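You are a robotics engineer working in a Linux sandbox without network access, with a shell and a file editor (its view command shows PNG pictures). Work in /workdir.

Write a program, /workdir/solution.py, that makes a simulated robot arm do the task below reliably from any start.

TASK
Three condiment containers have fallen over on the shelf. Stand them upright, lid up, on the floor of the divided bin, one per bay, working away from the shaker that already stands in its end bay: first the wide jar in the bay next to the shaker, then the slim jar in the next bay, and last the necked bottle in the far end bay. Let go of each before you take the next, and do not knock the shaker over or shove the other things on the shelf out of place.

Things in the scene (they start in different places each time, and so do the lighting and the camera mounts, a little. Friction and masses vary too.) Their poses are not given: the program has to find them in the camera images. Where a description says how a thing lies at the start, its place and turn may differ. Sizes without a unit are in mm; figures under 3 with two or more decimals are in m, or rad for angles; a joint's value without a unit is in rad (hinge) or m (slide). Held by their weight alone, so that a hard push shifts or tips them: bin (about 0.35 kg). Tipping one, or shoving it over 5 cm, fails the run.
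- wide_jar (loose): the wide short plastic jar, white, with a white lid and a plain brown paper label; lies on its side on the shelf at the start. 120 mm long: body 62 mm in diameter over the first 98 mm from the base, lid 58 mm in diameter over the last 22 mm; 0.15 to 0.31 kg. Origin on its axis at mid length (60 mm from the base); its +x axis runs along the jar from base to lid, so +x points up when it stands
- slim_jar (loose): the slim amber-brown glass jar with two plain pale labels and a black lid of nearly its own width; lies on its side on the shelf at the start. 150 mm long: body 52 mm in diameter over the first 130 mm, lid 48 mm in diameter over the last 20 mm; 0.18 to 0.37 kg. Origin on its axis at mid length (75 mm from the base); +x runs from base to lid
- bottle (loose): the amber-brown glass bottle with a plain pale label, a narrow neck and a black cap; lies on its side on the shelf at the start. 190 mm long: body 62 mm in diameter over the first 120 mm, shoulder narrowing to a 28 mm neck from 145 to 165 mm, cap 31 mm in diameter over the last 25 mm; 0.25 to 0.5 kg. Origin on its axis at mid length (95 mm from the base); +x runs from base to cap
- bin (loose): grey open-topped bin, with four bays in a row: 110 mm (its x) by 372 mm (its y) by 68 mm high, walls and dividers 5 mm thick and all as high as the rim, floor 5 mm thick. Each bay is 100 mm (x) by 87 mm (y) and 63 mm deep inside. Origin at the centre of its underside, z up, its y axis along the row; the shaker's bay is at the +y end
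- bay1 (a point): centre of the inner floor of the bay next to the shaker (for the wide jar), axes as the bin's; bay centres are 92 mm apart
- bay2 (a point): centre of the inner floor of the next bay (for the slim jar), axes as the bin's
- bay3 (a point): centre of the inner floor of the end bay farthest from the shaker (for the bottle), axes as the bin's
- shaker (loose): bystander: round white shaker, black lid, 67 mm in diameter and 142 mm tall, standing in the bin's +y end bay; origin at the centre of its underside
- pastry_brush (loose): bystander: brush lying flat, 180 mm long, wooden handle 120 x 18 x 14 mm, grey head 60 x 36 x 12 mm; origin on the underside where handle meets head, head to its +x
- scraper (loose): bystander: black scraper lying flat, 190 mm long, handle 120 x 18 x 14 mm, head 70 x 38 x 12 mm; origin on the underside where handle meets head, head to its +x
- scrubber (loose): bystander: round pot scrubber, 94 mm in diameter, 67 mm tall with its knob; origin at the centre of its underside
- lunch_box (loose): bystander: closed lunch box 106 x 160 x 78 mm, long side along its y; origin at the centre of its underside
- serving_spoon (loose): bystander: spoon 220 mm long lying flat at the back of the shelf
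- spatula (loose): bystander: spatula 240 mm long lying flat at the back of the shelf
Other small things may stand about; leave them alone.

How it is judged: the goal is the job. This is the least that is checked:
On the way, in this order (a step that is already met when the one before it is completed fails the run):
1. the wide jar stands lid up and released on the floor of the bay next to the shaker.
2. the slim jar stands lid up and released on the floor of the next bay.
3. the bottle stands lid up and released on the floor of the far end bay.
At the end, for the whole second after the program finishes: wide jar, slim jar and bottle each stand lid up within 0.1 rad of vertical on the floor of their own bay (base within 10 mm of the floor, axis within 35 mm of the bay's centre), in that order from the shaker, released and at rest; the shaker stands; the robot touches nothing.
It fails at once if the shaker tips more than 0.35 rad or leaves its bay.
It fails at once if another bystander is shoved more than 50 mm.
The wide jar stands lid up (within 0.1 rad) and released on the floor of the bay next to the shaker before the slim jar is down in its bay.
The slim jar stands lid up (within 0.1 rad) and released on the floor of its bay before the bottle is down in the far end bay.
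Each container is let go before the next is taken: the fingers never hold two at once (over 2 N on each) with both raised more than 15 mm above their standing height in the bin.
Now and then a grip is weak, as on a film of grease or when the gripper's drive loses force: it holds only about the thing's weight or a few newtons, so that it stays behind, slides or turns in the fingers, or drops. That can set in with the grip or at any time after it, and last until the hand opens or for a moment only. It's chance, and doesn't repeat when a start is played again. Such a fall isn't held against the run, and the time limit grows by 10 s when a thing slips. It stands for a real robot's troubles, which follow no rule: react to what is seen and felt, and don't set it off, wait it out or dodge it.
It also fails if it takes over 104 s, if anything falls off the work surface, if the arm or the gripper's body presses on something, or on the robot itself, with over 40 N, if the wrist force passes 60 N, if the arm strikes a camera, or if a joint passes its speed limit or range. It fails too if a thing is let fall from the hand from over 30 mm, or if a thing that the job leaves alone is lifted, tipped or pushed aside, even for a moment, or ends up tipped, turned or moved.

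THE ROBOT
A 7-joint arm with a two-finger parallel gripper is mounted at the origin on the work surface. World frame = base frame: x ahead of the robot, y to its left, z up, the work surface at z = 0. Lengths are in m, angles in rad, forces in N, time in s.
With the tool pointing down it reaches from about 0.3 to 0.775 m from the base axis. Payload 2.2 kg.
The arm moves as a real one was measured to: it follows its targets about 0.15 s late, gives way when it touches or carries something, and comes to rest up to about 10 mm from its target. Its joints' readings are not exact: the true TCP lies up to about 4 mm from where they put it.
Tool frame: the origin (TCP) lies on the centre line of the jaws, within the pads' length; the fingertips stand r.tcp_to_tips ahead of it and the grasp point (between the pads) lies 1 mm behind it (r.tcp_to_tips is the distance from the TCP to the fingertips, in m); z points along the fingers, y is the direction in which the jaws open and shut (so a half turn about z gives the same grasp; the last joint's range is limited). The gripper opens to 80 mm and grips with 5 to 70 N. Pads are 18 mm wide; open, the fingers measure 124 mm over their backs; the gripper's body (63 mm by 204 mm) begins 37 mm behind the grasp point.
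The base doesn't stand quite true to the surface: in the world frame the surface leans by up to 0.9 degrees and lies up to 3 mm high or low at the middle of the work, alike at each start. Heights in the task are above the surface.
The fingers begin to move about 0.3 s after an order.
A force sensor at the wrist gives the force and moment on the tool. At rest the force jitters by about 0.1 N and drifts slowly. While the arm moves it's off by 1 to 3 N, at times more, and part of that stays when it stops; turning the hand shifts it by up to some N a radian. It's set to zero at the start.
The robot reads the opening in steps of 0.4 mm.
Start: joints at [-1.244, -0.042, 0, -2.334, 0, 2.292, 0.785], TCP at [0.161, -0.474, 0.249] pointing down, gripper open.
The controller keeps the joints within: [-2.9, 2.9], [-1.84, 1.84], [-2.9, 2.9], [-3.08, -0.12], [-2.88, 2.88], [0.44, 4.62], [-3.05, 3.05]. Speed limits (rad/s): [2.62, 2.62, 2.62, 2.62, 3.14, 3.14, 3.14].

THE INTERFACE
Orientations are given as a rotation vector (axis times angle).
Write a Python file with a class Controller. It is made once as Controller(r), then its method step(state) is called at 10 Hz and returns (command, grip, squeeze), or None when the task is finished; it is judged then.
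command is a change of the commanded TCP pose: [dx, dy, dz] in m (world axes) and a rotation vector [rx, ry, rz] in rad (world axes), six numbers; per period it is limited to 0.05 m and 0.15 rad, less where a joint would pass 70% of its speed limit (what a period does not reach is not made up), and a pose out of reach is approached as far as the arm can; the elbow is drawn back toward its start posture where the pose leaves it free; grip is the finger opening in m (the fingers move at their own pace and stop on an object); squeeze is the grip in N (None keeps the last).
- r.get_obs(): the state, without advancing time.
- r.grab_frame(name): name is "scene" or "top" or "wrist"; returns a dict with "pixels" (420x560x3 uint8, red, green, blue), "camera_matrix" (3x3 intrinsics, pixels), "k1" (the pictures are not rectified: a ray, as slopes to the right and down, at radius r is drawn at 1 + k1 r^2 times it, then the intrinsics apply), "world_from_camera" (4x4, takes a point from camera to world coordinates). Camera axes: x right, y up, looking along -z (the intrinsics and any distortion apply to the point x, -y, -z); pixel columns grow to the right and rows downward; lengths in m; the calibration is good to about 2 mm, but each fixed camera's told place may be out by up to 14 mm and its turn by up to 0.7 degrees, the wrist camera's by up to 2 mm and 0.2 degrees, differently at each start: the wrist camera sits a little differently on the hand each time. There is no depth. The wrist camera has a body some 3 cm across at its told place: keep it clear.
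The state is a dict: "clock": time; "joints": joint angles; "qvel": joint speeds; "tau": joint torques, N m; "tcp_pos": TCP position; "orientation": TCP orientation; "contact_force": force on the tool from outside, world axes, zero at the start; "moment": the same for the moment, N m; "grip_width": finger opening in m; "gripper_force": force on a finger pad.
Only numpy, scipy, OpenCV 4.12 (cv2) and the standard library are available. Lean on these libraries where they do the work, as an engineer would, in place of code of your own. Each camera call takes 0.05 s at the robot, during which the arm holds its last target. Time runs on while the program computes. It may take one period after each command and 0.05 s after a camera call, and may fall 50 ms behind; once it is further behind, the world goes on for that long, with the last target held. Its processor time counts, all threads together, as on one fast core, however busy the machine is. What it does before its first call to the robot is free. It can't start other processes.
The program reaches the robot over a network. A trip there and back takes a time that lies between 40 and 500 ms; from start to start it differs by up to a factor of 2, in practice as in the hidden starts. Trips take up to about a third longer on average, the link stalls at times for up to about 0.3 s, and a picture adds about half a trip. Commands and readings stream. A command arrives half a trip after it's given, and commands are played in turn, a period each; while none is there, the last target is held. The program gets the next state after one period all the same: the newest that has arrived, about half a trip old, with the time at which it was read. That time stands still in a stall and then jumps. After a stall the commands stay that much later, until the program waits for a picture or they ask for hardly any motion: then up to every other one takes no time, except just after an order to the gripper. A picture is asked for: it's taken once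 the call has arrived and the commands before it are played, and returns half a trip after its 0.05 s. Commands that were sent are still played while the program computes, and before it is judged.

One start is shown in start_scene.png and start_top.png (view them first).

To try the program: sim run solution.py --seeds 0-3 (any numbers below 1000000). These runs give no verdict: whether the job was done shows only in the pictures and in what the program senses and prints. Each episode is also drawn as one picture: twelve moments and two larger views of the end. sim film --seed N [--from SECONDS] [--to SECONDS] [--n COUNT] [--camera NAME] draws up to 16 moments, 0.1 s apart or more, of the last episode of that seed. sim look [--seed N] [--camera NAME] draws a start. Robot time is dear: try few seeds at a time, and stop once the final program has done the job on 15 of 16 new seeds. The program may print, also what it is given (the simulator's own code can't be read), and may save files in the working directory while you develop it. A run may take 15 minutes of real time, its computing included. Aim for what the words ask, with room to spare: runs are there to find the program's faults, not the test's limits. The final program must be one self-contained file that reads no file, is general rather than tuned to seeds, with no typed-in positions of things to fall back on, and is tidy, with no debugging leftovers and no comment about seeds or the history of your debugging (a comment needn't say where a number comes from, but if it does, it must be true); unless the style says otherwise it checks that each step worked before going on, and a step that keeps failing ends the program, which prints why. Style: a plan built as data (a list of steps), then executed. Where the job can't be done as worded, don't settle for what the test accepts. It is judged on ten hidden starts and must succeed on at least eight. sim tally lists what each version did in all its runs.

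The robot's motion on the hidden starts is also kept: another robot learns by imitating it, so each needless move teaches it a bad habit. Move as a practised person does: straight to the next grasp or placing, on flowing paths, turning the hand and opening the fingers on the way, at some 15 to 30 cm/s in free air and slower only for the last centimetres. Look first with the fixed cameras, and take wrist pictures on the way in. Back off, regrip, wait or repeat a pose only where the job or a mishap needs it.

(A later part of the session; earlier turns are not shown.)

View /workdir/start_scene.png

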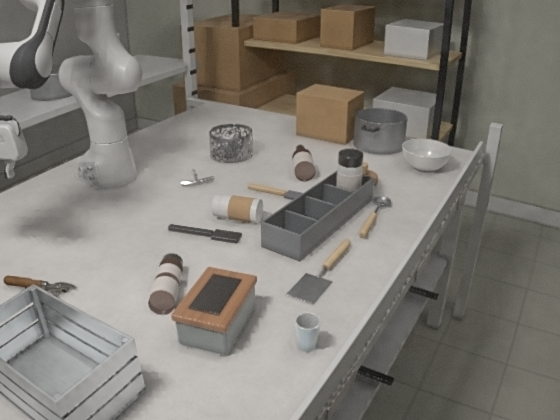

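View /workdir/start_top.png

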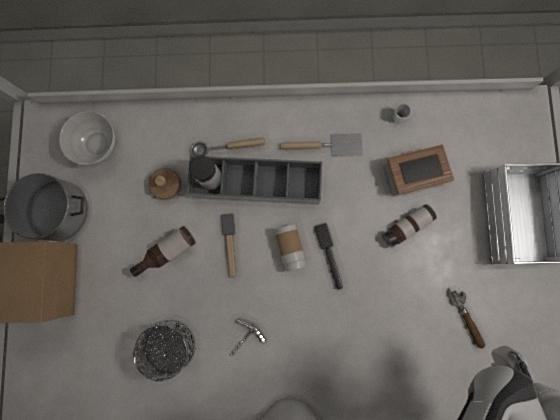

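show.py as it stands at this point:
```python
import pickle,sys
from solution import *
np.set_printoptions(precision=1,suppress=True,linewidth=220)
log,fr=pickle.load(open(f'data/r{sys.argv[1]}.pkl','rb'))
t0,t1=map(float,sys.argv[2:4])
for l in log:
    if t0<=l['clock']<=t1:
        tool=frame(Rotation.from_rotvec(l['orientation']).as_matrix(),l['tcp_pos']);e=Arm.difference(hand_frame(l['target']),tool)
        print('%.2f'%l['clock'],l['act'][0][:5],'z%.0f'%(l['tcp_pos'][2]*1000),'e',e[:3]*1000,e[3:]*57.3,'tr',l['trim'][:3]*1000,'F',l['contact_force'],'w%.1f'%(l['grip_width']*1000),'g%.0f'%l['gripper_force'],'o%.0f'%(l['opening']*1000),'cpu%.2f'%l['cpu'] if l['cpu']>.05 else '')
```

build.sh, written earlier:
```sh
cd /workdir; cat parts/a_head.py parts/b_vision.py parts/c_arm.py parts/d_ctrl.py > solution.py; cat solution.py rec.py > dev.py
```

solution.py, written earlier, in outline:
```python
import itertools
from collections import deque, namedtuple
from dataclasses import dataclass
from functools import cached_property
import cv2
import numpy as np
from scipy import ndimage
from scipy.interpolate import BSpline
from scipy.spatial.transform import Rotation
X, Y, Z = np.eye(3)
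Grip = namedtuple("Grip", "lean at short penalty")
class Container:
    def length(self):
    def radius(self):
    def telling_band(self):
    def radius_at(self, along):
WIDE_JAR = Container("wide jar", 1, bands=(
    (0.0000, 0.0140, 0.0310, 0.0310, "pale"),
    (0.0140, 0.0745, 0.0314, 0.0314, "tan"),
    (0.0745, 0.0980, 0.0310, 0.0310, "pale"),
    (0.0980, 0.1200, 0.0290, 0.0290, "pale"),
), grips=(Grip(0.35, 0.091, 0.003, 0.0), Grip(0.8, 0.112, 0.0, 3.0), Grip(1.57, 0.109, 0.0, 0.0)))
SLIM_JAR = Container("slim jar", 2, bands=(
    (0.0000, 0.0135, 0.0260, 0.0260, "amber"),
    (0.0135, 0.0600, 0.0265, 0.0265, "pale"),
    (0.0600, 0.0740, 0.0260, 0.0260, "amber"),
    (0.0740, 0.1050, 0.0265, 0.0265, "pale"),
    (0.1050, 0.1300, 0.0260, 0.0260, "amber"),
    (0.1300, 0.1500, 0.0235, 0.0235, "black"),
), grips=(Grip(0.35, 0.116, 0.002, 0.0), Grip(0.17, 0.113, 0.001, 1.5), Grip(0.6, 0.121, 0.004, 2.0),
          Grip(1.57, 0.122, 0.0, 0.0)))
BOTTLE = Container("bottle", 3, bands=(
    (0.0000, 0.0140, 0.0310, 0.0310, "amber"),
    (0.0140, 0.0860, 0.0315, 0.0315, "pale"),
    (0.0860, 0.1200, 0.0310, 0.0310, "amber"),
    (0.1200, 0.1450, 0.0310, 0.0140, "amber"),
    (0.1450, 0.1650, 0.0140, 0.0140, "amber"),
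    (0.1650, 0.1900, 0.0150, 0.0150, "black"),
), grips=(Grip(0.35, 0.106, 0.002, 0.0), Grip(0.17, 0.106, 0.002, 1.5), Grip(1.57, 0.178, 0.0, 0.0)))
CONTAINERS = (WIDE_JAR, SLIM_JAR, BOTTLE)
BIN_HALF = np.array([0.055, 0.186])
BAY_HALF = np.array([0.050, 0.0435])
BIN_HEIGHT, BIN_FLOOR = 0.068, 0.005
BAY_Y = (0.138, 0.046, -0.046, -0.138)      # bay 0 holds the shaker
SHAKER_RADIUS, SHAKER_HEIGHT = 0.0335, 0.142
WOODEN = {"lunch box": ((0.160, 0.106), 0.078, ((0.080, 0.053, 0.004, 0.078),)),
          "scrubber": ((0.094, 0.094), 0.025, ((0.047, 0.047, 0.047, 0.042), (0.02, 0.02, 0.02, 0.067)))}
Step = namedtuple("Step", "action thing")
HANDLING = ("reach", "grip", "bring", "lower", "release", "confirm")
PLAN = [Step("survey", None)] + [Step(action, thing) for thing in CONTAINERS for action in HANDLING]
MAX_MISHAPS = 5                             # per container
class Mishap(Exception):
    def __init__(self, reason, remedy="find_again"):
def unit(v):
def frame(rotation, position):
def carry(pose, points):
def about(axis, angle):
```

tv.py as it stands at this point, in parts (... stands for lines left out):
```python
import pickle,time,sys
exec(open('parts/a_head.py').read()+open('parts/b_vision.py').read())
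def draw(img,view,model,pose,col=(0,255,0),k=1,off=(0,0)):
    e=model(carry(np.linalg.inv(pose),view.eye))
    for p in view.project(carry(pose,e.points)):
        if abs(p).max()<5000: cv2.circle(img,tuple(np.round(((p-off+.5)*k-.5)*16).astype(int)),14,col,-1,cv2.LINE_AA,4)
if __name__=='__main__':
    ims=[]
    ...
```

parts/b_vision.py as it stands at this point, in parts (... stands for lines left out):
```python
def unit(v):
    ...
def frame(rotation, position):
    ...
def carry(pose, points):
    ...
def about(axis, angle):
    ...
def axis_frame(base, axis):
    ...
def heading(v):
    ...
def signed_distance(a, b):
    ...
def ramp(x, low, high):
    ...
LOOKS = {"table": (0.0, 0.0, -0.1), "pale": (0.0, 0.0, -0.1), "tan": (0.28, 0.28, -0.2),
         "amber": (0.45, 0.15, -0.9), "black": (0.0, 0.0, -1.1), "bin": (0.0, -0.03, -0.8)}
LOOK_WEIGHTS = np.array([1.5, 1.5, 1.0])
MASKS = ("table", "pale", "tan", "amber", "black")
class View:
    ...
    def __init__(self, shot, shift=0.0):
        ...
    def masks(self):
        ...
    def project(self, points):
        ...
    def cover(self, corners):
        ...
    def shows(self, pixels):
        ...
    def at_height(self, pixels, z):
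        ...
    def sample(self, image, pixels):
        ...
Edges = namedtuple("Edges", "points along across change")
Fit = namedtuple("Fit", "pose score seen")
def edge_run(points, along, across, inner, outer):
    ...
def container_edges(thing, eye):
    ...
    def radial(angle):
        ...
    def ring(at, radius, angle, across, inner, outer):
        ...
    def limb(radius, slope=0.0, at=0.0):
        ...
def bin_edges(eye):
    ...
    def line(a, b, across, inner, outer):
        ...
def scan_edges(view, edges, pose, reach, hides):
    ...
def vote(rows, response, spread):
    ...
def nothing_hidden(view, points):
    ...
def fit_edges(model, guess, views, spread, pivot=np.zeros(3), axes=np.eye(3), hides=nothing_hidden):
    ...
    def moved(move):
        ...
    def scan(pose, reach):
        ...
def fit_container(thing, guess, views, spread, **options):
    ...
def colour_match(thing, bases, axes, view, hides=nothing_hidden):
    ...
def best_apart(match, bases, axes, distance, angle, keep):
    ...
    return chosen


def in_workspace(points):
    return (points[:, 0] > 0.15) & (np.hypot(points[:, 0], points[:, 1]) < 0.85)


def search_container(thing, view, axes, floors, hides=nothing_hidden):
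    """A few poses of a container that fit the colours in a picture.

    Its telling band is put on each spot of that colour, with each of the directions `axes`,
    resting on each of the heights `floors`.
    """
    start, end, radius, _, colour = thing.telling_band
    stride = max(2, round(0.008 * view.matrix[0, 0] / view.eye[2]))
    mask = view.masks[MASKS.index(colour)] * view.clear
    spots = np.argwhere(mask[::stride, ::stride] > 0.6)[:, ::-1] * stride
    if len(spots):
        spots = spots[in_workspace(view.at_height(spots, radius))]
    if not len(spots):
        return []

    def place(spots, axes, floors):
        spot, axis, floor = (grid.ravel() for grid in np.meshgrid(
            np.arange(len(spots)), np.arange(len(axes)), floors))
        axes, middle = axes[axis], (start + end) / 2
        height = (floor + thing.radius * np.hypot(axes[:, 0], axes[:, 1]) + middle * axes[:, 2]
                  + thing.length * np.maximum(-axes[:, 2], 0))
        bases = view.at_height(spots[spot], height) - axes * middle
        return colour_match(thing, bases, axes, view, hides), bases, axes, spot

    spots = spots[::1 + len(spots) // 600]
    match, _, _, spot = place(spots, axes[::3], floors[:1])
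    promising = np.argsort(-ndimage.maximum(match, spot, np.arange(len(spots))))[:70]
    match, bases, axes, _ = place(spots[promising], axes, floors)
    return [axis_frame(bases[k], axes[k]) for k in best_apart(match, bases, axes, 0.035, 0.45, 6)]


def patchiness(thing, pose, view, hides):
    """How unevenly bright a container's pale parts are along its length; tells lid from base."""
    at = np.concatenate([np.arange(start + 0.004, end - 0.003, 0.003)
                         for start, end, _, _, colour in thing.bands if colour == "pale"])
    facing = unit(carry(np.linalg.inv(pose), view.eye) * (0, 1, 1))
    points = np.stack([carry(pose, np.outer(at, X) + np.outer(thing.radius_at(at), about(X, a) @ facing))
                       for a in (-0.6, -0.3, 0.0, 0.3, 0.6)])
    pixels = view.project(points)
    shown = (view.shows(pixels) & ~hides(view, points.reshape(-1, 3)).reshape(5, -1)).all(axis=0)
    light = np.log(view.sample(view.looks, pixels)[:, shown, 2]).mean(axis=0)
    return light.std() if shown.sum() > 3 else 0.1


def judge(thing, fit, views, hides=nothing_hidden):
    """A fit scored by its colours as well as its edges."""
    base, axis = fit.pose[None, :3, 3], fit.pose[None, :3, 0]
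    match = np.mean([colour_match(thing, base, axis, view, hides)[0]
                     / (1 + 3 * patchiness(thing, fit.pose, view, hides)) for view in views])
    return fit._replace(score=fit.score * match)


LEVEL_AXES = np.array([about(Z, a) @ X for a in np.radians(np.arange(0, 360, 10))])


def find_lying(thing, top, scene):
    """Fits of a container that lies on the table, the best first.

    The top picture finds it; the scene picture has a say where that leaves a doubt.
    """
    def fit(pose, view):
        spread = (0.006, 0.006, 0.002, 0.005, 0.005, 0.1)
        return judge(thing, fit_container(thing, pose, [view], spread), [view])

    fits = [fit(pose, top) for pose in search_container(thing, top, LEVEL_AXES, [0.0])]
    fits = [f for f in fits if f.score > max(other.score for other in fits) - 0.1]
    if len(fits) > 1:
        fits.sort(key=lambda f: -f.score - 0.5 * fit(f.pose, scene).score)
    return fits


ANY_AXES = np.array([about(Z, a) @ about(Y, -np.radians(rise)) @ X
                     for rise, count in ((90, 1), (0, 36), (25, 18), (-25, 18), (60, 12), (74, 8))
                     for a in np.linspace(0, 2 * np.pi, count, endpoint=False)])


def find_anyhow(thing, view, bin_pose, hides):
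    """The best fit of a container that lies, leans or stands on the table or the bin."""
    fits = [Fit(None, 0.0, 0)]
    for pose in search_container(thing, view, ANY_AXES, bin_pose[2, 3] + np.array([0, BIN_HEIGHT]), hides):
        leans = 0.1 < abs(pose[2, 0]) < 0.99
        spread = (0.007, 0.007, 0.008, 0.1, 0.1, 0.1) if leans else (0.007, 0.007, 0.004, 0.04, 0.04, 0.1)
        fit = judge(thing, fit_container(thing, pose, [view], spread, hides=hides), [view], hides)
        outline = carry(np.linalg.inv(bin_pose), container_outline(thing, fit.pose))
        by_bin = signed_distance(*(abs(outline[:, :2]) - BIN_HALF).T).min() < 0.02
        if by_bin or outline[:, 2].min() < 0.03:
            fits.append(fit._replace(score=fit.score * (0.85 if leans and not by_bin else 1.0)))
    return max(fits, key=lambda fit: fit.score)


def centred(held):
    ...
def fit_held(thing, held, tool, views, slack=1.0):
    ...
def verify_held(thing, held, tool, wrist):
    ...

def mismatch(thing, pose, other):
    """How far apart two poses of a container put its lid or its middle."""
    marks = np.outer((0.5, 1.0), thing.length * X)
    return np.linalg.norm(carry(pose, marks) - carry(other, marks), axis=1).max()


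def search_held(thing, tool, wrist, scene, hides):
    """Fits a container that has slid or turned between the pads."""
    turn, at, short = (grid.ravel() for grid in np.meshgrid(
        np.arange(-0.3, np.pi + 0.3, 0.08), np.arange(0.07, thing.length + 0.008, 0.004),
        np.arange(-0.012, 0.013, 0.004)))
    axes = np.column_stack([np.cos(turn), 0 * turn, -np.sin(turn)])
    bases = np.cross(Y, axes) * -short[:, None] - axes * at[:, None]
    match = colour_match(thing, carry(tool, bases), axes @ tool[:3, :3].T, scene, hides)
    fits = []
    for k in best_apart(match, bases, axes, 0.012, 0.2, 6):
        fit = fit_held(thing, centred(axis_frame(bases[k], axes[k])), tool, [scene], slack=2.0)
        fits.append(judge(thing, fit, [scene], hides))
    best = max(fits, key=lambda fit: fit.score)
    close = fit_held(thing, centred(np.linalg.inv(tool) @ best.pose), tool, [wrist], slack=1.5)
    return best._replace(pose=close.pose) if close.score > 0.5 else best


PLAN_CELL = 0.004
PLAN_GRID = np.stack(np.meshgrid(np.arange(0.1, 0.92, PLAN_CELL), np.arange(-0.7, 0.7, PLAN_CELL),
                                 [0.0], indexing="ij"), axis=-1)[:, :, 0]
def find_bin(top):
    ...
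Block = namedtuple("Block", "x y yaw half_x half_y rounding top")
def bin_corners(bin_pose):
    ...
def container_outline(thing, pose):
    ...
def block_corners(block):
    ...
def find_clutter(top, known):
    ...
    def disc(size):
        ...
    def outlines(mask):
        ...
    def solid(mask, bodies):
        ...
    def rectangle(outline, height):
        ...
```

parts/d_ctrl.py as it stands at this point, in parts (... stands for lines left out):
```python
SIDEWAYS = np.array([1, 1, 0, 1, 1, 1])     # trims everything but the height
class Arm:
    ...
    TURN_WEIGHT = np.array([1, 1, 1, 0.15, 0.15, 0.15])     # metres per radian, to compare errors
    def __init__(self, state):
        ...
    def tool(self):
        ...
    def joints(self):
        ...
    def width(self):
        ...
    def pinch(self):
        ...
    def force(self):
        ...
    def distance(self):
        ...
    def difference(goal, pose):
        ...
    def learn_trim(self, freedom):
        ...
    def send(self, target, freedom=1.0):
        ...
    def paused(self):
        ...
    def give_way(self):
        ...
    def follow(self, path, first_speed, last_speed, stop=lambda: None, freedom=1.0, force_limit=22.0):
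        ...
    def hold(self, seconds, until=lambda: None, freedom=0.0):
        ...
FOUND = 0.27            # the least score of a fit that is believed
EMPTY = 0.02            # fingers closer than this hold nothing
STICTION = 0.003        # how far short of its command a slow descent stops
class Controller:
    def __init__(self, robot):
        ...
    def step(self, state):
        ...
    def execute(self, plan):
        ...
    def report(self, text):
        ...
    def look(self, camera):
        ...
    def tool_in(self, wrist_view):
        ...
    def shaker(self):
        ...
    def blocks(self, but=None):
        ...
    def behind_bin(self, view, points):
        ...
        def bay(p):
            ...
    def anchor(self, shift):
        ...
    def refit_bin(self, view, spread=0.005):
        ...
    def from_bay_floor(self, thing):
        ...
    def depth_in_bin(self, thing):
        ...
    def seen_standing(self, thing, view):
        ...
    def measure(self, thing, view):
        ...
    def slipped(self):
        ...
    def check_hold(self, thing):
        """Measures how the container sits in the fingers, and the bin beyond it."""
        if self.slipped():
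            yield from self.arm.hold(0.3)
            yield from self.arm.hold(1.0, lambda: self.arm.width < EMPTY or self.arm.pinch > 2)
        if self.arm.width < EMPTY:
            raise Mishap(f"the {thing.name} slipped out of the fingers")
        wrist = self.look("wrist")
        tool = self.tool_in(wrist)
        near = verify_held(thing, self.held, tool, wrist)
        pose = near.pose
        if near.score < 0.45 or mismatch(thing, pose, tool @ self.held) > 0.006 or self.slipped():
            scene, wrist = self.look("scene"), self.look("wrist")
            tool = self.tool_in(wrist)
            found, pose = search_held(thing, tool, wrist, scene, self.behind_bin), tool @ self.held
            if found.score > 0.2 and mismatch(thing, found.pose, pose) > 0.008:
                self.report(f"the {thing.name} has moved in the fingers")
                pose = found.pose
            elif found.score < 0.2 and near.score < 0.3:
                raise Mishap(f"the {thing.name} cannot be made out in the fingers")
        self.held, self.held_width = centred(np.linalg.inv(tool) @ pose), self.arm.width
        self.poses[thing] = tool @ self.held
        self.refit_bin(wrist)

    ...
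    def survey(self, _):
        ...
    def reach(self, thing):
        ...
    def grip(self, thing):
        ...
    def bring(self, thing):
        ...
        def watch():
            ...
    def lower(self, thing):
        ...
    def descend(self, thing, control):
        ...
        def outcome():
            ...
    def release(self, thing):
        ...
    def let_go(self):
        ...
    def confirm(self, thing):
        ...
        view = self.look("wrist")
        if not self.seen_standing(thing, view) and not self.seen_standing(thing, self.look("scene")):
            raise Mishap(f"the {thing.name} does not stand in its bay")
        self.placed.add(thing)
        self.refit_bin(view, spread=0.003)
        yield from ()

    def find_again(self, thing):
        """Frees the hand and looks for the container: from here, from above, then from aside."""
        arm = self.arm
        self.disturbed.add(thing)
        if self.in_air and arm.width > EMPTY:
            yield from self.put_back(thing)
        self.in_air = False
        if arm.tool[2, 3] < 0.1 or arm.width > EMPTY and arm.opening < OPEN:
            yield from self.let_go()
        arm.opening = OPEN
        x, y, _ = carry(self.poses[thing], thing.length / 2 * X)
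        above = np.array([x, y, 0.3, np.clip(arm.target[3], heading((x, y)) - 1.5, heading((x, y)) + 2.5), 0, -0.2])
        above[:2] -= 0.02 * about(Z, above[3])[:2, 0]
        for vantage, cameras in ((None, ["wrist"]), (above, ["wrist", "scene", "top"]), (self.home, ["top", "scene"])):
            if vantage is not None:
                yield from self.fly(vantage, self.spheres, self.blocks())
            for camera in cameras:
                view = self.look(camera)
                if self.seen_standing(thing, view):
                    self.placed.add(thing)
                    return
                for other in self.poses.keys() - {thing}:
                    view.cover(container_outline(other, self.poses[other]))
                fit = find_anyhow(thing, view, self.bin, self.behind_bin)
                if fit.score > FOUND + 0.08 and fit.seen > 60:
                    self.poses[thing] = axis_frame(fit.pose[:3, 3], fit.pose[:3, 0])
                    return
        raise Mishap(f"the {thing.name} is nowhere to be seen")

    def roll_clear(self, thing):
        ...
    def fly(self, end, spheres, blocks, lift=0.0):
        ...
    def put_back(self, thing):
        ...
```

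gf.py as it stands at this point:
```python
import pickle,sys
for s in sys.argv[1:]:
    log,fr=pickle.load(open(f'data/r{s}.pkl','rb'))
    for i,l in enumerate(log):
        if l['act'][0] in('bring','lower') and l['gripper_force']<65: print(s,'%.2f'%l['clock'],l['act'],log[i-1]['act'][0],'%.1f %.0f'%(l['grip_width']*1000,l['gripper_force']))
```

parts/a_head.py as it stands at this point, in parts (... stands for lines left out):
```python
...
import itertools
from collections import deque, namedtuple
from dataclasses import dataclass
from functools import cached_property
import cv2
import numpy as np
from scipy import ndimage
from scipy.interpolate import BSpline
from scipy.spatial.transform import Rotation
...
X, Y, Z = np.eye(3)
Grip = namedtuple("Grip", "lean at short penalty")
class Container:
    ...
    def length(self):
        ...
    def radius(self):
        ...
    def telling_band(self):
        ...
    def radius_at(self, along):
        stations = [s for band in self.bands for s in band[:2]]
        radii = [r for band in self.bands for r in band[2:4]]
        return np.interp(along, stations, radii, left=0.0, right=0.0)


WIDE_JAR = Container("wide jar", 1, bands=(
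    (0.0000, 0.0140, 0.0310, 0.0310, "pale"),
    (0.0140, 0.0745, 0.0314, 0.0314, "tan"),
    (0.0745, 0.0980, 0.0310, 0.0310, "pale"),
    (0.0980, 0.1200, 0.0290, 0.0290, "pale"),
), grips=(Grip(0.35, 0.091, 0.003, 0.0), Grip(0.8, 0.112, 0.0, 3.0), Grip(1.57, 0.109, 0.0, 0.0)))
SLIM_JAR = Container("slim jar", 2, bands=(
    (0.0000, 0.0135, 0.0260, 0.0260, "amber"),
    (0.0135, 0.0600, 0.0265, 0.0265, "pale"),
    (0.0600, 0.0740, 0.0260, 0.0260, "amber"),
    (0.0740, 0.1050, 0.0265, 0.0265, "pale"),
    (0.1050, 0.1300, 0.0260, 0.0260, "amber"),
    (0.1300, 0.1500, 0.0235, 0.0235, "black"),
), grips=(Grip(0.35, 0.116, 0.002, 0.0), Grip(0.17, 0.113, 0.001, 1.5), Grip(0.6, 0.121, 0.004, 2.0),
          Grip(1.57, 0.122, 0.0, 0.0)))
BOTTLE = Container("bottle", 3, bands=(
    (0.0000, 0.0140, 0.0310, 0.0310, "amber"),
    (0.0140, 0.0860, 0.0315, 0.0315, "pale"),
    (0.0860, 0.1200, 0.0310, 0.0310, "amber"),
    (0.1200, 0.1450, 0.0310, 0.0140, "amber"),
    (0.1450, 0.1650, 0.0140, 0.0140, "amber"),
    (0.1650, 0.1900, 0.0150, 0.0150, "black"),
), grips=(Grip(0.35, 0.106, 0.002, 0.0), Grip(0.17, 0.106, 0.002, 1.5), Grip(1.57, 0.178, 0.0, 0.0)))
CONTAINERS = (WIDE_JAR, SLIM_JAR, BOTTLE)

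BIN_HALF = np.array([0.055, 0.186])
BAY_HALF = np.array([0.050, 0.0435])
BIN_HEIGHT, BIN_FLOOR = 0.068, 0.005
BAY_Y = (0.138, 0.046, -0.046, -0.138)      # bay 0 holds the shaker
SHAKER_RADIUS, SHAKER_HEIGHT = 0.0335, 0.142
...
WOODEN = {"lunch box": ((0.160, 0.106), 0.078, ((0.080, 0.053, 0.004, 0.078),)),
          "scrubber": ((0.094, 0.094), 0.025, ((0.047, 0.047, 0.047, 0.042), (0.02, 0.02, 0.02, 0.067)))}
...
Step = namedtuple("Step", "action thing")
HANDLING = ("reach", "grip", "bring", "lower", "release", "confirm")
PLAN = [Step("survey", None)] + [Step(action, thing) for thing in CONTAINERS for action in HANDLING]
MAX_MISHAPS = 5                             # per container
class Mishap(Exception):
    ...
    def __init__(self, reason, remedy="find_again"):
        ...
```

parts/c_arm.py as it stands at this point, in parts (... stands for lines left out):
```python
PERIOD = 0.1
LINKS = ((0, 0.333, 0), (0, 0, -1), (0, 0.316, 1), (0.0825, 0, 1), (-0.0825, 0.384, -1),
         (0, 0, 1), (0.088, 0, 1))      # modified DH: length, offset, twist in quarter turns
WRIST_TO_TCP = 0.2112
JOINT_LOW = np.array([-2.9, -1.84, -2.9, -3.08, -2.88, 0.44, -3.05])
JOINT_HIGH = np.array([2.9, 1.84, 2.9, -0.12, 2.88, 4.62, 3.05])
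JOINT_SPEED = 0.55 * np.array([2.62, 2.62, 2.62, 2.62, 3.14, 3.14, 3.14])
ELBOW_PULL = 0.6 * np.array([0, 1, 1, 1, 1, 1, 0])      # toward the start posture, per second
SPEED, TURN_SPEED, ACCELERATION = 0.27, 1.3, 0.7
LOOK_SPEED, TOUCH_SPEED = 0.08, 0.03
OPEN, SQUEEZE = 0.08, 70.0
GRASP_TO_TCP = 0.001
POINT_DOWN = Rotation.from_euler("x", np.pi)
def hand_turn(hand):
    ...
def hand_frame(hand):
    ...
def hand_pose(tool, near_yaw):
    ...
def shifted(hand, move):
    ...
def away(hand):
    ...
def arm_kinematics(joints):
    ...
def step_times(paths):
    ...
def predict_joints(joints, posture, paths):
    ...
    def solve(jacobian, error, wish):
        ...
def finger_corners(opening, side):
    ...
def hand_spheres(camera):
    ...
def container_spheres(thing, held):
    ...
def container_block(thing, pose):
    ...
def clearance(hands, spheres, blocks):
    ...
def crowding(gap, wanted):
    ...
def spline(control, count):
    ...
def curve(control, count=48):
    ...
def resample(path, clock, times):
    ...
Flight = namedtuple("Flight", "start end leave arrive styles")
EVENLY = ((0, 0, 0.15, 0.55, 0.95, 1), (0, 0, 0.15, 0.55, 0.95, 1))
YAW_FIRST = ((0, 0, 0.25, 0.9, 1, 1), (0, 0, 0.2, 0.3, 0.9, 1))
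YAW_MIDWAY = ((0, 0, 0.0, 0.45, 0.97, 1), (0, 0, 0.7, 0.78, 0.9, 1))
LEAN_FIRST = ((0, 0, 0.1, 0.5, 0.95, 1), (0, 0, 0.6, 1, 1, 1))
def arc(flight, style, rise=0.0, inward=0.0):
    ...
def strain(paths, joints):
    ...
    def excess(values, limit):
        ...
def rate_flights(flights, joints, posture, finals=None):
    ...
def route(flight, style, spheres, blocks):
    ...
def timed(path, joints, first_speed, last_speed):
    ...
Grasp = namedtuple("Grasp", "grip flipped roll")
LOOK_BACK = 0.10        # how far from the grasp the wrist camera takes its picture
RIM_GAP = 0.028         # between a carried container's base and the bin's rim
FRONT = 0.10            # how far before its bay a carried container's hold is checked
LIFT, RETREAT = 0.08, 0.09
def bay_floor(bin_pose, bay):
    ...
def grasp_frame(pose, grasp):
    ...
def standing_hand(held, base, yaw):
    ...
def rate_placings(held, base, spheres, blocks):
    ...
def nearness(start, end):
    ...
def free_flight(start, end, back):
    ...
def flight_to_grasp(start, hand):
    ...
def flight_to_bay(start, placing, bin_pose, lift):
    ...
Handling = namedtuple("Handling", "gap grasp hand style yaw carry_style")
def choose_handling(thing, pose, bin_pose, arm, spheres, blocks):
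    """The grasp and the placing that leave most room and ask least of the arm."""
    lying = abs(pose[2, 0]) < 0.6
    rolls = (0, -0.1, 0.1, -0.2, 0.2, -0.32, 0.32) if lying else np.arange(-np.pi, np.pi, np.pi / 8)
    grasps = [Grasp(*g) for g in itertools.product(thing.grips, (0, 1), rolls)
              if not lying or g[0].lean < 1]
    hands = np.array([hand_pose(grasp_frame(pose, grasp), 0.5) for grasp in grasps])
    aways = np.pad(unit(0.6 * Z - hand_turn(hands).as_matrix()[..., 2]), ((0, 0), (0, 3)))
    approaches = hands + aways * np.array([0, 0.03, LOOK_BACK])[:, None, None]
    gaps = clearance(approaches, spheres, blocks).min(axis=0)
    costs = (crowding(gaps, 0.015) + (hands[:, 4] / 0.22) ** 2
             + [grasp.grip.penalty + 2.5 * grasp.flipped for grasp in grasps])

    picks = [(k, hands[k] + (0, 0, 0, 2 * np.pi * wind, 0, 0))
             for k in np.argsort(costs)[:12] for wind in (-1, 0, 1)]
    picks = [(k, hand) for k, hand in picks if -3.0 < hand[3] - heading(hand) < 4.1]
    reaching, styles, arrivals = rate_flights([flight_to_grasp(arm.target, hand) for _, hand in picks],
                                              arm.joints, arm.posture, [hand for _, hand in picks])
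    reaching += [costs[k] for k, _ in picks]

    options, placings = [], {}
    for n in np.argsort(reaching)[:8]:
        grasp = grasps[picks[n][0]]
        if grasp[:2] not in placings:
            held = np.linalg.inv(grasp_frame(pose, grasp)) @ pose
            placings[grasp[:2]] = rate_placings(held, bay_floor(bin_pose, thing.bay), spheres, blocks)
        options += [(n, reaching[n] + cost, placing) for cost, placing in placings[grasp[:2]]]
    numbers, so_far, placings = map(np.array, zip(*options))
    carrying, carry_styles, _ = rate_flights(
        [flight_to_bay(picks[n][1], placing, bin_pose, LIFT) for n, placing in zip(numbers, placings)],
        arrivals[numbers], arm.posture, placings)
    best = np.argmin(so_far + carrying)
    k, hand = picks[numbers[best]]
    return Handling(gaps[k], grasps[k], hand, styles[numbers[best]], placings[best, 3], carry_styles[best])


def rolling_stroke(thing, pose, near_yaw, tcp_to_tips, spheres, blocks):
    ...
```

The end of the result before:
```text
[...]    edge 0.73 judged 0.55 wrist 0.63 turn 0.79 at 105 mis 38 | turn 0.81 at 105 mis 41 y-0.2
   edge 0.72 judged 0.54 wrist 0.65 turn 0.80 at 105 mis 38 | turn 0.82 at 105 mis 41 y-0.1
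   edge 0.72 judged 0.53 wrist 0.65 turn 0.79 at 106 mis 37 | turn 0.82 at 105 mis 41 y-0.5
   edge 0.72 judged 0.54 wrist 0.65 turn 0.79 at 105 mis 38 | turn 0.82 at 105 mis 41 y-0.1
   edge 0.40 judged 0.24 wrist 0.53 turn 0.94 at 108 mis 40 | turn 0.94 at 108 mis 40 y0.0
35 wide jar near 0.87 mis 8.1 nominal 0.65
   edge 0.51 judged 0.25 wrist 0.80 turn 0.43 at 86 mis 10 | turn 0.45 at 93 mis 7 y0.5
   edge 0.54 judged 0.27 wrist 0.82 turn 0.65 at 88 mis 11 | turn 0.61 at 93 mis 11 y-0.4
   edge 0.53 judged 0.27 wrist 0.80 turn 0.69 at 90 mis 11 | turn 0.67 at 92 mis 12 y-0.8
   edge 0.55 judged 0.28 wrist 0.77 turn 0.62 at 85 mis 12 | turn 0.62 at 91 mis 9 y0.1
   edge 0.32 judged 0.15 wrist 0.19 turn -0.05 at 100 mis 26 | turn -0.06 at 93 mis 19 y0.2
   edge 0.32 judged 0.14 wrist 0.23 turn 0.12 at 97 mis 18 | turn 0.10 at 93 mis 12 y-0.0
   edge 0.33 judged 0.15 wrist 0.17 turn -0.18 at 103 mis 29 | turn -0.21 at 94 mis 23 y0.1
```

```bash
cd /workdir && python3 show.py 35 6.3 10.3 | cut -c1-140 | awk 'NR%2==0'; python3 - <<'E'
def sub(p,pairs):
    s=open(p).read()
    for a,b in pairs:
        assert s.count(a)==1,(p,a,s.count(a)); s=s.replace(a,b)
    open(p,'w').write(s)
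sub('parts/b_vision.py',[('''def search_held(thing, tool, wrist, scene, hides):
    """Fits a container that has slid or turned between the pads."""''','''def search_held(thing, held, tool, wrist, scene, hides):
    """Fits a container that may have slid or turned far from `held`, in two pictures."""'''),
('''    for k in best_apart(match, bases, axes, 0.012, 0.2, 6):
        fit = fit_held(thing, centred(axis_frame(bases[k], axes[k])), tool, [scene], slack=2.0)
        fits.append(judge(thing, fit, [scene], hides))
    best = max(fits, key=lambda fit: fit.score)
    close = fit_held(thing, centred(np.linalg.inv(tool) @ best.pose), tool, [wrist], slack=1.5)
    return best._replace(pose=close.pose) if close.score > 0.5 else best
''','''    for guess in [held] + [axis_frame(bases[k], axes[k]) for k in best_apart(match, bases, axes, 0.012, 0.2, 5)]:
        far = judge(thing, fit_held(thing, centred(guess), tool, [scene], slack=2.0), [scene], hides)
        close = fit_held(thing, centred(np.linalg.inv(tool) @ far.pose), tool, [wrist], slack=1.5)
        fits.append((close if close.score > 0.3 else far)._replace(score=0.7 * far.score + 0.3 * close.score))
    return max(fits, key=lambda fit: fit.score)
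''')])
sub('parts/d_ctrl.py',[('''            scene, wrist = self.look("scene"), self.look("wrist")
            tool = self.tool_in(wrist)
            found, pose = search_held(thing, tool, wrist, scene, self.behind_bin), tool @ self.held
''','''            guess = np.linalg.inv(tool) @ near.pose
            scene, wrist = self.look("scene"), self.look("wrist")
            tool = self.tool_in(wrist)
            found, pose = search_held(thing, guess, tool, wrist, scene, self.behind_bin), tool @ self.held
''')])
E
sh build.sh
cat > tf.py <<'E'
import pickle,sys,time
from solution import *
np.set_printoptions(precision=2,suppress=True,linewidth=200)
T={c.name:c for c in CONTAINERS}
for s in (31,32,33,34,35):
    log,fr=pickle.load(open(f'data/r{s}.pkl','rb'))
    l=log[0];mount=np.linalg.inv(frame(Rotation.from_rotvec(l['orientation']).as_matrix(),l['tcp_pos']))@fr[2]['world_from_camera']
    for f in fr[3:]:
        if f['act'][0]=='find_again' and f['t']<(38 if s!=35 else 20):
            th=T[f['act'][1]];c=Controller(None);c.bin=f['bin'];v=View(f,f['shift'][f['name']])
            if f['name']=='wrist':
                tool=v.pose@np.linalg.inv(mount)
                for side in (-1,1): v.cover(carry(tool,finger_corners(f['width']-.004,side)))
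            for n,p in f['poses'].items():
                if n!=th.name: v.cover(container_outline(T[n],p))
            t=time.process_time();o=find_anyhow(th,v,c.bin,c.behind_bin)
            print(s,'%.1f'%f['t'],f['name'],th.name[:4],'%.2f'%o.score,o.seen,*(() if o.pose is None else (o.pose[:3,3],o.pose[:3,0])),'t%.2f'%(time.process_time()-t))
E
python3 tf.py
```

```text
6.41 bring z33 e [-2.7 -1.5 10.5] [-0.2  0.2  0.7] tr [ 6.3  4.1 -2.7] F [-1.5 -0.5 -0.2] w60.1 g70 o0 
6.61 bring z33 e [-3.2 -4.6 37.4] [-2.1  0.8  5.6] tr [ 4.8  3.6 -2.4] F [-1.6 -1.   0.7] w60.1 g70 o0 
6.81 bring z35 e [ -4.2 -12.4  58.2] [-6.8  1.7 16.6] tr [ 3.3  2.6 -2.4] F [-1.4  0.6 -4.5] w60.1 g70 o0 
7.01 bring z57 e [ -9.7 -21.4  50.9] [-10.8   1.6  25.2] tr [ 0.7  1.2 -2.3] F [-2.  -1.4 -4.2] w60.1 g70 o0 
7.21 bring z87 e [ -9.1 -19.8  30.8] [-9.7 -0.5 29.2] tr [-0.2  0.9 -2.1] F [ 0.6  0.7 -3.2] w60.1 g70 o0 
7.42 bring z103 e [ -2.3 -16.1  22.3] [-6.9 -1.5 30.7] tr [-0.5  0.9 -2. ] F [-0.5  0.4 -2.6] w60.1 g70 o0 
7.62 bring z111 e [  2.4 -16.5  20.7] [-5.2 -1.7 31.6] tr [-0.4  0.9 -1.7] F [ 0.6 -1.2 -7.1] w60.1 g70 o0 
7.79 bring z116 e [  2.2 -15.6  19.7] [-4.3 -1.9 33.8] tr [-0.4  0.9 -1.2] F [ 0.4  0.2 -2.9] w60.1 g70 o0 
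8.02 bring z123 e [  1.2 -13.5  17.2] [-3.2 -1.7 32.4] tr [-0.4  1.1 -0.8] F [ 0.1  0.8 -2.3] w60.1 g70 o0 
8.21 bring z128 e [  1.3 -14.4  16. ] [-2.7 -2.1 33.1] tr [-0.5  1.2 -0.3] F [ 0.4  0.8 -2. ] w60.1 g70 o0 
8.41 bring z132 e [  1.3 -16.   15.8] [-1.7 -3.3 33.1] tr [-0.5  1.3  0.2] F [-0.3 -0.4 -4. ] w60.1 g70 o0 
8.62 bring z137 e [ -0.3 -18.   15.8] [ 0.3 -4.8 30.9] tr [-0.7  1.4  0.7] F [-0.1  0.  -3.9] w60.1 g70 o0 
8.81 bring z141 e [ -2.  -18.4  16.4] [ 3.7 -5.7 27.5] tr [-1.   1.6  1.1] F [-0.8  0.1 -2.6] w60.1 g70 o0 
9.01 bring z146 e [ -0.1 -16.9  15.7] [ 6.5 -6.6 22.2] tr [-1.2  1.9  1.4] F [-0.7  0.2 -2.6] w60.1 g70 o0 
9.21 bring z152 e [  1.2 -17.4  14.8] [ 8.7 -6.6 18. ] tr [-1.4  2.6  2.1] F [-0.3  0.4 -2.6] w60.1 g70 o0 
9.40 bring z157 e [  2.2 -20.4  16. ] [11.7 -6.2 15.1] tr [-1.6  3.7  2.9] F [-1.   0.8 -2.4] w60.1 g70 o0 
9.60 bring z161 e [  1.7 -27.5  20.8] [19.2 -5.2 13.4] tr [-2.3  5.1  4. ] F [-0.5  0.5 -2.2] w60.1 g70 o0 
9.81 bring z165 e [  9.9 -33.4  24.5] [27.3 -4.1 11.7] tr [-1.8  7.1  5.5] F [-0.3  0.4 -2.8] w60.1 g70 o0 
10.02 bring z177 e [ 21.4 -26.3  12.7] [27.5 -2.6  8.2] tr [-1.1  7.8  5.9] F [-0.2 -0.2 -3.1] w60.1 g70 o0 
10.19 bring z191 e [ 24.2 -12.9   2.1] [19.3 -1.   4.5] tr [-0.8  8.1  5.9] F [-0.7 -1.5 -1.5] w60.1 g70 o0 cpu0.25
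31 9.5 wrist wide 0.74 71 [0.49 0.35 0.03] [ 0.58 -0.82 -0.  ] t0.11
31 27.4 wrist slim 0.18 36 [0.74 0.06 0.03] [ 0.01 -1.   -0.  ] t0.29
31 29.0 wrist slim 0.88 137 [0.59 0.06 0.03] [-0.44 -0.9  -0.01] t0.59
32 10.8 wrist wide 0.19 76 [0.53 0.12 0.03] [0.34 0.94 0.  ] t0.51
32 12.8 wrist wide 0.49 101 [0.52 0.09 0.03] [0.36 0.93 0.  ] t0.54
32 35.7 wrist slim 0.19 43 [ 0.88 -0.15  0.03] [-0.72  0.56  0.41] t0.41
32 37.5 wrist slim 0.51 141 [ 0.73 -0.12  0.02] [0.79 0.61 0.04] t0.58
33 10.4 wrist wide 0.16 109 [0.65 0.35 0.02] [0.41 0.17 0.9 ] t0.55
33 12.2 wrist wide 0.16 60 [ 0.56 -0.08  0.08] [ 0.13  0.9  -0.41] t0.53
33 12.2 scene wide 0.26 109 [0.73 0.17 0.1 ] [0.68 0.58 0.44] t0.53
33 12.2 top wide 0.13 107 [ 0.72 -0.05  0.15] [ 0.84 -0.33 -0.43] t0.74
33 16.2 top wide 0.65 103 [0.58 0.01 0.03] [-0.05 -1.    0.  ] t0.85
34 13.2 wrist wide 0.11 79 [ 0.72 -0.    0.1 ] [-0.1  1.  -0. ] t0.13
34 15.0 wrist wide 0.08 95 [0.44 0.08 0.09] [ 0.46  0.76 -0.46] t0.57
34 24.9 wrist slim 0.12 38 [ 0.71 -0.03  0.08] [-0.28 -0.35  0.9 ] t0.12
34 26.8 wrist slim 0.70 143 [ 0.62 -0.08  0.03] [0.58 0.57 0.57] t0.59
34 29.6 wrist slim 0.15 36 [ 0.56 -0.    0.09] [ 0.67  0.63 -0.39] t0.29
34 31.1 wrist slim 0.11 53 [ 0.82 -0.28  0.15] [-0.85  0.31 -0.43] t0.58
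34 31.1 scene slim 0.57 58 [ 0.62 -0.05  0.02] [0.57 0.61 0.55] t0.65
34 31.1 top slim 0.15 143 [ 0.64 -0.39  0.03] [0.17 0.98 0.01] t0.91
34 35.1 top slim 0.56 143 [ 0.62 -0.07  0.02] [0.62 0.59 0.51] t1.04
35 13.6 wrist wide 0.19 81 [0.71 0.35 0.07] [-0.96  0.06 -0.28] t0.33
35 15.1 wrist wide 0.24 34 [ 0.43 -0.09  0.08] [ 0.91 -0.02 -0.42] t0.62
35 15.1 scene wide 0.23 109 [0.77 0.22 0.09] [-0.44  0.01  0.9 ] t0.63
35 15.1 top wide 0.08 109 [ 0.38 -0.23  0.03] [0.66 0.76 0.  ] t0.89
35 19.0 top wide 0.09 109 [ 0.37 -0.21  0.03] [ 0.06  1.   -0.01] t0.89
35 19.0 scene wide 0.23 109 [0.8  0.19 0.1 ] [-0.89  0.25  0.39] t0.64
35 19.0 wrist wide 0.00 0 t0.00
```

```bash
cd /workdir && python3 - <<'E'
def sub(p,pairs):
    s=open(p).read()
    for a,b in pairs:
        assert s.count(a)==1,(p,a,s.count(a)); s=s.replace(a,b)
    open(p,'w').write(s)
sub('parts/b_vision.py',[('''ANY_AXES = np.array([about(Z, a) @ about(Y, -np.radians(rise)) @ X
                     for rise, count in ((90, 1), (0, 36), (25, 18), (-25, 18), (60, 12), (74, 8))
                     for a in np.linspace(0, 2 * np.pi, count, endpoint=False)])
''','''def rising_axes(*rings):
    """Directions all round, for each (angle above level in degrees, number of headings)."""
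    return np.array([about(Z, a) @ about(Y, -np.radians(rise)) @ X for rise, count in rings
                     for a in np.linspace(0, 2 * np.pi, count, endpoint=False)])


def search_bays(thing, view, bin_pose, hides):
    """A few poses of a container that leans in a bay and fit the colours in a picture."""
    axes = rising_axes((35, 24), (45, 24), (55, 24), (68, 12), (90, 1))
    spots = np.array([(x, bay + y, BIN_FLOOR) for bay in BAY_Y[1:]
                      for x in np.linspace(-0.03, 0.03, 5) for y in np.linspace(-0.026, 0.026, 5)])
    spots, axes = np.repeat(spots, len(axes), axis=0), np.tile(axes, (len(spots), 1))
    bases = carry(bin_pose, spots) + thing.radius * np.hypot(axes[:, :1], axes[:, 1:2]) * Z
    match = colour_match(thing, bases, axes, view, hides)
    return [axis_frame(bases[k], axes[k]) for k in best_apart(match, bases, axes, 0.02, 0.3, 4)]
'''),
('''    for pose in search_container(thing, view, ANY_AXES, bin_pose[2, 3] + np.array([0, BIN_HEIGHT]), hides):
''','''    axes = rising_axes((90, 1), (0, 36), (25, 18), (-25, 18))
    floors = bin_pose[2, 3] + np.array([0, BIN_HEIGHT])
    for pose in search_container(thing, view, axes, floors, hides) + search_bays(thing, view, bin_pose, hides):
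'''),
('''LEVEL_AXES = np.array([about(Z, a) @ X for a in np.radians(np.arange(0, 360, 10))])


''',''),('LEVEL_AXES','rising_axes((0, 36))')])
s=open('parts/b_vision.py').read()
a=s.index('def rising_axes');b=s.index('def search_bays');blk=s[a:b];s=s[:a]+s[b:]
s=s.replace('def search_container(',blk+'def search_container(')
a=s.index('def search_bays');b=s.index('def find_anyhow');blk=s[a:b];s=s[:a]+s[b:]
s=s.replace('def patchiness(',blk+'def patchiness(')
open('parts/b_vision.py','w').write(s)
E
sh build.sh; python3 tf.py
```

```text
31 9.5 wrist wide 0.74 71 [0.49 0.35 0.03] [ 0.58 -0.82 -0.  ] t0.20
31 27.4 wrist slim 0.18 52 [0.73 0.03 0.04] [-0.62  0.04  0.78] t0.46
31 29.0 wrist slim 0.88 137 [0.59 0.06 0.03] [-0.44 -0.9  -0.01] t0.71
32 10.8 wrist wide 0.21 28 [0.62 0.02 0.01] [-0.24  0.37  0.9 ] t0.61
32 12.8 wrist wide 0.49 101 [0.52 0.09 0.03] [0.36 0.93 0.  ] t0.61
32 35.7 wrist slim 0.22 23 [ 0.64 -0.09  0.03] [0.04 0.85 0.53] t0.48
32 37.5 wrist slim 0.51 141 [ 0.73 -0.12  0.02] [0.79 0.61 0.04] t0.60
33 10.4 wrist wide 0.28 21 [ 0.66 -0.    0.01] [-0.24  0.34  0.91] t0.48
33 12.2 wrist wide 0.24 18 [ 0.66 -0.17  0.02] [0.12 0.62 0.78] t0.48
33 12.2 scene wide 0.26 109 [0.73 0.17 0.1 ] [0.68 0.58 0.44] t0.49
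33 12.2 top wide 0.19 108 [0.63 0.03 0.02] [-0.19  0.17  0.97] t0.67
33 16.2 top wide 0.65 103 [0.58 0.01 0.03] [-0.05 -1.    0.  ] t0.64
34 13.2 wrist wide 0.16 31 [0.65 0.06 0.02] [-0.55  0.44  0.71] t0.20
34 15.0 wrist wide 0.20 27 [ 0.68 -0.15  0.03] [0.8  0.22 0.56] t0.49
34 24.9 wrist slim 0.27 38 [ 0.64  0.04 -0.  ] [ 0.   -0.02  1.  ] t0.19
34 26.8 wrist slim 0.71 143 [ 0.62 -0.08  0.03] [0.58 0.57 0.58] t0.57
34 29.6 wrist slim 0.15 35 [ 0.63 -0.06  0.04] [-0.02 -0.85  0.53] t0.24
34 31.1 wrist slim 0.72 138 [ 0.62 -0.08  0.03] [0.58 0.57 0.58] t0.54
34 31.1 scene slim 0.57 58 [ 0.62 -0.05  0.02] [0.57 0.61 0.55] t0.66
34 31.1 top slim 0.21 46 [0.66 0.03 0.02] [-0.55  0.17  0.82] t0.88
34 35.1 top slim 0.58 143 [ 0.63 -0.07  0.03] [0.56 0.59 0.59] t0.85
35 13.6 wrist wide 0.19 81 [0.71 0.35 0.07] [-0.96  0.06 -0.28] t0.33
35 15.1 wrist wide 0.41 109 [0.61 0.06 0.02] [-0.03 -0.56  0.83] t0.52
35 15.1 scene wide 0.27 70 [0.64 0.06 0.02] [-0.75  0.14  0.65] t0.55
35 15.1 top wide 0.13 105 [ 0.58 -0.04  0.01] [ 0. -0.  1.] t0.70
35 19.0 top wide 0.30 109 [0.61 0.06 0.02] [ 0.02 -0.54  0.84] t0.71
35 19.0 scene wide 0.23 109 [0.8  0.19 0.1 ] [-0.89  0.25  0.39] t0.65
35 19.0 wrist wide 0.00 0 t0.09
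```

```bash
cd /workdir && python3 - <<'E'
def sub(p,pairs):
    s=open(p).read()
    for a,b in pairs:
        assert s.count(a)==1,(p,a,s.count(a)); s=s.replace(a,b)
    open(p,'w').write(s)
sub('parts/a_head.py',[
('''), grips=(Grip(0.35, 0.091, 0.003, 0.0), Grip(0.8, 0.112, 0.0, 3.0), Grip(1.57, 0.109, 0.0, 0.0)))''',
'''), grips=(Grip(0.35, 0.091, 0.003, 0.0), Grip(0.8, 0.112, 0.0, 3.0), Grip(1.2, 0.110, 0.0, 1.0),
          Grip(1.57, 0.109, 0.0, 0.0)))'''),
('''          Grip(1.57, 0.122, 0.0, 0.0)))''','''          Grip(0.6, 0.141, 0.002, 9.0), Grip(1.1, 0.140, 0.0, 3.0), Grip(1.57, 0.122, 0.0, 0.0)))'''),
('''Grip(0.17, 0.106, 0.002, 1.5), Grip(1.57, 0.178, 0.0, 0.0)))''','''Grip(0.17, 0.106, 0.002, 1.5), Grip(1.1, 0.178, 0.0, 1.0),
          Grip(1.57, 0.178, 0.0, 0.0)))''')])
sub('parts/c_arm.py',[('lying = abs(pose[2, 0]) < 0.6','lying = pose[2, 0] < 0.35'),('np.arange(-np.pi, np.pi, np.pi / 8)','np.arange(-np.pi, np.pi, np.pi / 12)'),
('(hands[:, 4] / 0.22) ** 2','(hands[:, 4] / (0.22 if lying else 0.4)) ** 2')])
E
sh build.sh
cat > tg.py <<'E'
import pickle,sys,time
from solution import *
np.set_printoptions(precision=2,suppress=True,linewidth=200)
T={c.name:c for c in CONTAINERS}
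class R:
    def __init__(s,fr): s.fr=list(fr)
    def grab_frame(s,n): return s.fr.pop(0)
log,fr=pickle.load(open('data/r34.pkl','rb'));c=Controller(R(fr));a=c.arm=Arm(log[0]);list(c.survey(None))
f=[f for f in fr if f['t']>26][0];l=[l for l in log if l['clock']>26.8][0];a.state=l;a.target=l['target'];c.bin=f['bin']
for th,rise,back in ((WIDE_JAR,55,.018),(SLIM_JAR,36,.04),(SLIM_JAR,50,.025),(BOTTLE,52,.02),(WIDE_JAR,90,0),(SLIM_JAR,90,0),(BOTTLE,90,0)):
  for hd in np.arange(0,360,45):
    c.poses={t:axis_frame(bay_floor(c.bin,t.bay),Z) for t in CONTAINERS if t.bay<th.bay}
    ax=about(Z,np.radians(hd))@about(Y,-np.radians(rise))@X
    p=axis_frame(bay_floor(c.bin,th.bay)-back*about(Z,np.radians(hd))@X+th.radius*np.hypot(*ax[:2])*Z,ax)
    if rise==90: p=axis_frame(np.array([.58-hd/2000,.1-hd/1000,0]),Z)
    H=choose_handling(th,p,c.bin,a,c.spheres,c.blocks());print(th.name[:4],rise,hd,'gap %.0f'%(H.gap*1000),tuple(H.grasp.grip),H.grasp.flipped,H.hand,'%.1f'%H.yaw)
E
python3 tg.py
```

```text
wide 55 0 gap 22 (1.57, 0.109, 0.0, 0.0) 0 [ 0.69  0.04  0.11 -0.96 -0.52  0.34] -1.6
wide 55 45 gap 4 (1.2, 0.11, 0.0, 1.0) 0 [0.68 0.07 0.11 1.47 0.42 0.09] 1.2
wide 55 90 gap 13 (0.35, 0.091, 0.003, 0.0) 0 [ 0.64  0.07  0.1   1.57  0.   -0.61] 1.2
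wide 55 135 gap 12 (0.8, 0.112, 0.0, 3.0) 0 [ 0.61  0.07  0.12  1.4  -0.52 -0.43] 1.2
wide 55 180 gap 16 (1.2, 0.11, 0.0, 1.0) 0 [0.6  0.04 0.11 3.83 0.42 0.09] 1.4
wide 55 225 gap 31 (1.57, 0.109, 0.0, 0.0) 0 [ 0.61  0.01  0.11  0.79  0.   -0.61] 1.6
wide 55 270 gap 31 (1.57, 0.109, 0.0, 0.0) 0 [ 0.64 -0.01  0.11  1.57  0.   -0.61] 1.8
wide 55 315 gap 34 (1.2, 0.11, 0.0, 1.0) 0 [ 0.68  0.    0.11 -0.79  0.    0.24] 1.0
slim 36 0 gap 12 (0.6, 0.121, 0.004, 2.0) 0 [ 0.71 -0.06  0.1   0.    0.   -0.03] 1.2
slim 36 45 gap 7 (1.57, 0.122, 0.0, 0.0) 1 [ 0.69 -0.01  0.1  -1.56 -0.78 -0.6 ] -2.2
slim 36 90 gap 12 (0.35, 0.116, 0.002, 0.0) 0 [ 0.65 -0.    0.1   1.57  0.   -0.28] 1.2
slim 36 135 gap 2 (0.35, 0.116, 0.002, 0.0) 0 [ 0.61 -0.02  0.1   1.56 -0.78 -0.62] 0.8
slim 36 180 gap 16 (1.57, 0.122, 0.0, 0.0) 0 [ 0.59 -0.06  0.1   0.   -0.   -0.94] 1.0
slim 36 225 gap 16 (1.57, 0.122, 0.0, 0.0) 0 [ 0.61 -0.1   0.1   0.79  0.   -0.94] 1.0
slim 36 270 gap 16 (1.57, 0.122, 0.0, 0.0) 0 [ 0.65 -0.11  0.1   1.57  0.   -0.94] 1.0
slim 36 315 gap 17 (0.35, 0.116, 0.002, 0.0) 0 [ 0.69 -0.09  0.1  -0.79  0.   -0.28] 0.8
slim 50 0 gap 13 (0.35, 0.116, 0.002, 0.0) 0 [ 0.7  -0.06  0.11  0.2   0.17 -0.54] 1.0
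slim 50 45 gap 10 (0.35, 0.116, 0.002, 0.0) 0 [ 0.68 -0.02  0.11  1.44  0.47 -0.69] 1.2
slim 50 90 gap 17 (0.35, 0.116, 0.002, 0.0) 0 [ 0.65 -0.01  0.11  1.57  0.   -0.52] 1.2
slim 50 135 gap 10 (0.35, 0.116, 0.002, 0.0) 0 [ 0.61 -0.02  0.11  1.7  -0.47 -0.69] 1.0
slim 50 180 gap 17 (0.35, 0.116, 0.002, 0.0) 0 [ 0.6  -0.06  0.11  2.73 -0.33 -0.59] 1.2
slim 50 225 gap 33 (1.57, 0.122, 0.0, 0.0) 0 [ 0.61 -0.09  0.12  0.79  0.   -0.7 ] 1.0
slim 50 270 gap 33 (1.57, 0.122, 0.0, 0.0) 0 [ 0.65 -0.11  0.12  1.57  0.   -0.7 ] 1.0
slim 50 315 gap 22 (0.35, 0.116, 0.002, 0.0) 0 [ 0.68 -0.09  0.11 -0.58  0.17 -0.54] 0.8
bott 52 0 gap 63 (1.1, 0.178, 0.0, 1.0) 0 [ 0.74 -0.15  0.17  0.    0.    0.19] -0.2
bott 52 45 gap 14 (1.1, 0.178, 0.0, 1.0) 0 [ 0.71 -0.08  0.17  0.36 -0.31  0.12] -0.2
bott 52 90 gap 17 (0.35, 0.106, 0.002, 0.0) 0 [ 0.65 -0.1   0.11  1.57  0.   -0.56] 1.0
bott 52 135 gap 13 (0.35, 0.106, 0.002, 0.0) 0 [ 0.62 -0.12  0.11  1.69 -0.45 -0.72] 1.0
bott 52 180 gap 58 (1.1, 0.178, 0.0, 1.0) 0 [ 0.56 -0.15  0.17  3.14  0.    0.19] 0.4
bott 52 225 gap 114 (1.57, 0.178, 0.0, 0.0) 0 [ 0.59 -0.21  0.17  0.79  0.   -0.66] 0.2
bott 52 270 gap 146 (1.57, 0.178, 0.0, 0.0) 0 [ 0.65 -0.24  0.17  1.57  0.   -0.66] 0.2
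bott 52 315 gap 18 (0.35, 0.106, 0.002, 0.0) 0 [ 0.68 -0.18  0.11 -0.79  0.   -0.56] 0.6
wide 90 0 gap 10 (1.2, 0.11, 0.0, 1.0) 0 [ 0.58  0.1   0.11  0.52 -0.   -0.37] 1.0
wide 90 45 gap 17 (1.57, 0.109, 0.0, 0.0) 0 [ 0.56  0.06  0.11  1.31 -0.   -0.  ] 1.4
wide 90 90 gap 36 (1.57, 0.109, 0.0, 0.0) 0 [ 0.54  0.01  0.11  0.52  0.   -0.  ] 1.4
wide 90 135 gap 39 (1.57, 0.109, 0.0, 0.0) 0 [ 0.51 -0.03  0.11  1.31 -0.   -0.  ] 1.4
wide 90 180 gap 74 (1.57, 0.109, 0.0, 0.0) 0 [ 0.49 -0.08  0.11  0.52  0.   -0.  ] 1.4
wide 90 225 gap 86 (1.57, 0.109, 0.0, 0.0) 0 [ 0.47 -0.13  0.11 -0.79  0.   -0.  ] -1.4
wide 90 270 gap 103 (1.57, 0.109, 0.0, 0.0) 0 [ 0.45 -0.17  0.11 -1.05  0.   -0.  ] -1.4
wide 90 315 gap 79 (0.35, 0.091, 0.003, 0.0) 0 [ 0.42 -0.22  0.09  1.05  0.   -1.22] 1.2
slim 90 0 gap 9 (1.57, 0.122, 0.0, 0.0) 0 [ 0.58  0.1   0.12  0.26 -0.   -0.  ] -0.8
slim 90 45 gap 25 (1.57, 0.122, 0.0, 0.0) 0 [ 0.56  0.06  0.12  0.52  0.   -0.  ] 0.8
slim 90 90 gap 31 (0.35, 0.116, 0.002, 0.0) 0 [ 0.53  0.01  0.12  1.31  0.   -1.22] 1.2
slim 90 135 gap 31 (0.35, 0.116, 0.002, 0.0) 0 [ 0.51 -0.04  0.12  1.31  0.   -1.22] 1.2
slim 90 180 gap 116 (1.57, 0.122, 0.0, 0.0) 0 [ 0.49 -0.08  0.12  0.52  0.   -0.  ] 0.8
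slim 90 225 gap 116 (1.57, 0.122, 0.0, 0.0) 0 [ 0.47 -0.12  0.12  0.52  0.   -0.  ] 0.8
slim 90 270 gap 116 (1.57, 0.122, 0.0, 0.0) 0 [ 0.45 -0.17  0.12  0.52  0.   -0.  ] 0.8
slim 90 315 gap 116 (1.57, 0.122, 0.0, 0.0) 0 [ 0.42 -0.21  0.12  0.52  0.   -0.  ] 0.8
bott 90 0 gap 20 (1.57, 0.178, 0.0, 0.0) 0 [ 0.58  0.1   0.18  1.05 -0.   -0.  ] 0.2
bott 90 45 gap 54 (1.57, 0.178, 0.0, 0.0) 0 [ 0.56  0.06  0.18  1.05 -0.   -0.  ] 0.2
bott 90 90 gap 16 (0.35, 0.106, 0.002, 0.0) 0 [ 0.53  0.01  0.11  1.05  0.   -1.22] 0.8
bott 90 135 gap 21 (0.35, 0.106, 0.002, 0.0) 0 [ 0.51 -0.04  0.11  1.31  0.   -1.22] 1.0
bott 90 180 gap 50 (0.35, 0.106, 0.002, 0.0) 0 [ 0.49 -0.08  0.11  1.05  0.   -1.22] 0.8
bott 90 225 gap 73 (0.35, 0.106, 0.002, 0.0) 0 [ 0.47 -0.13  0.11  1.05  0.   -1.22] 0.8
bott 90 270 gap 94 (0.35, 0.106, 0.002, 0.0) 0 [ 0.44 -0.17  0.11  1.05  0.   -1.22] 0.8
bott 90 315 gap 94 (0.35, 0.106, 0.002, 0.0) 0 [ 0.42 -0.22  0.11  1.05  0.   -1.22] 0.8
```

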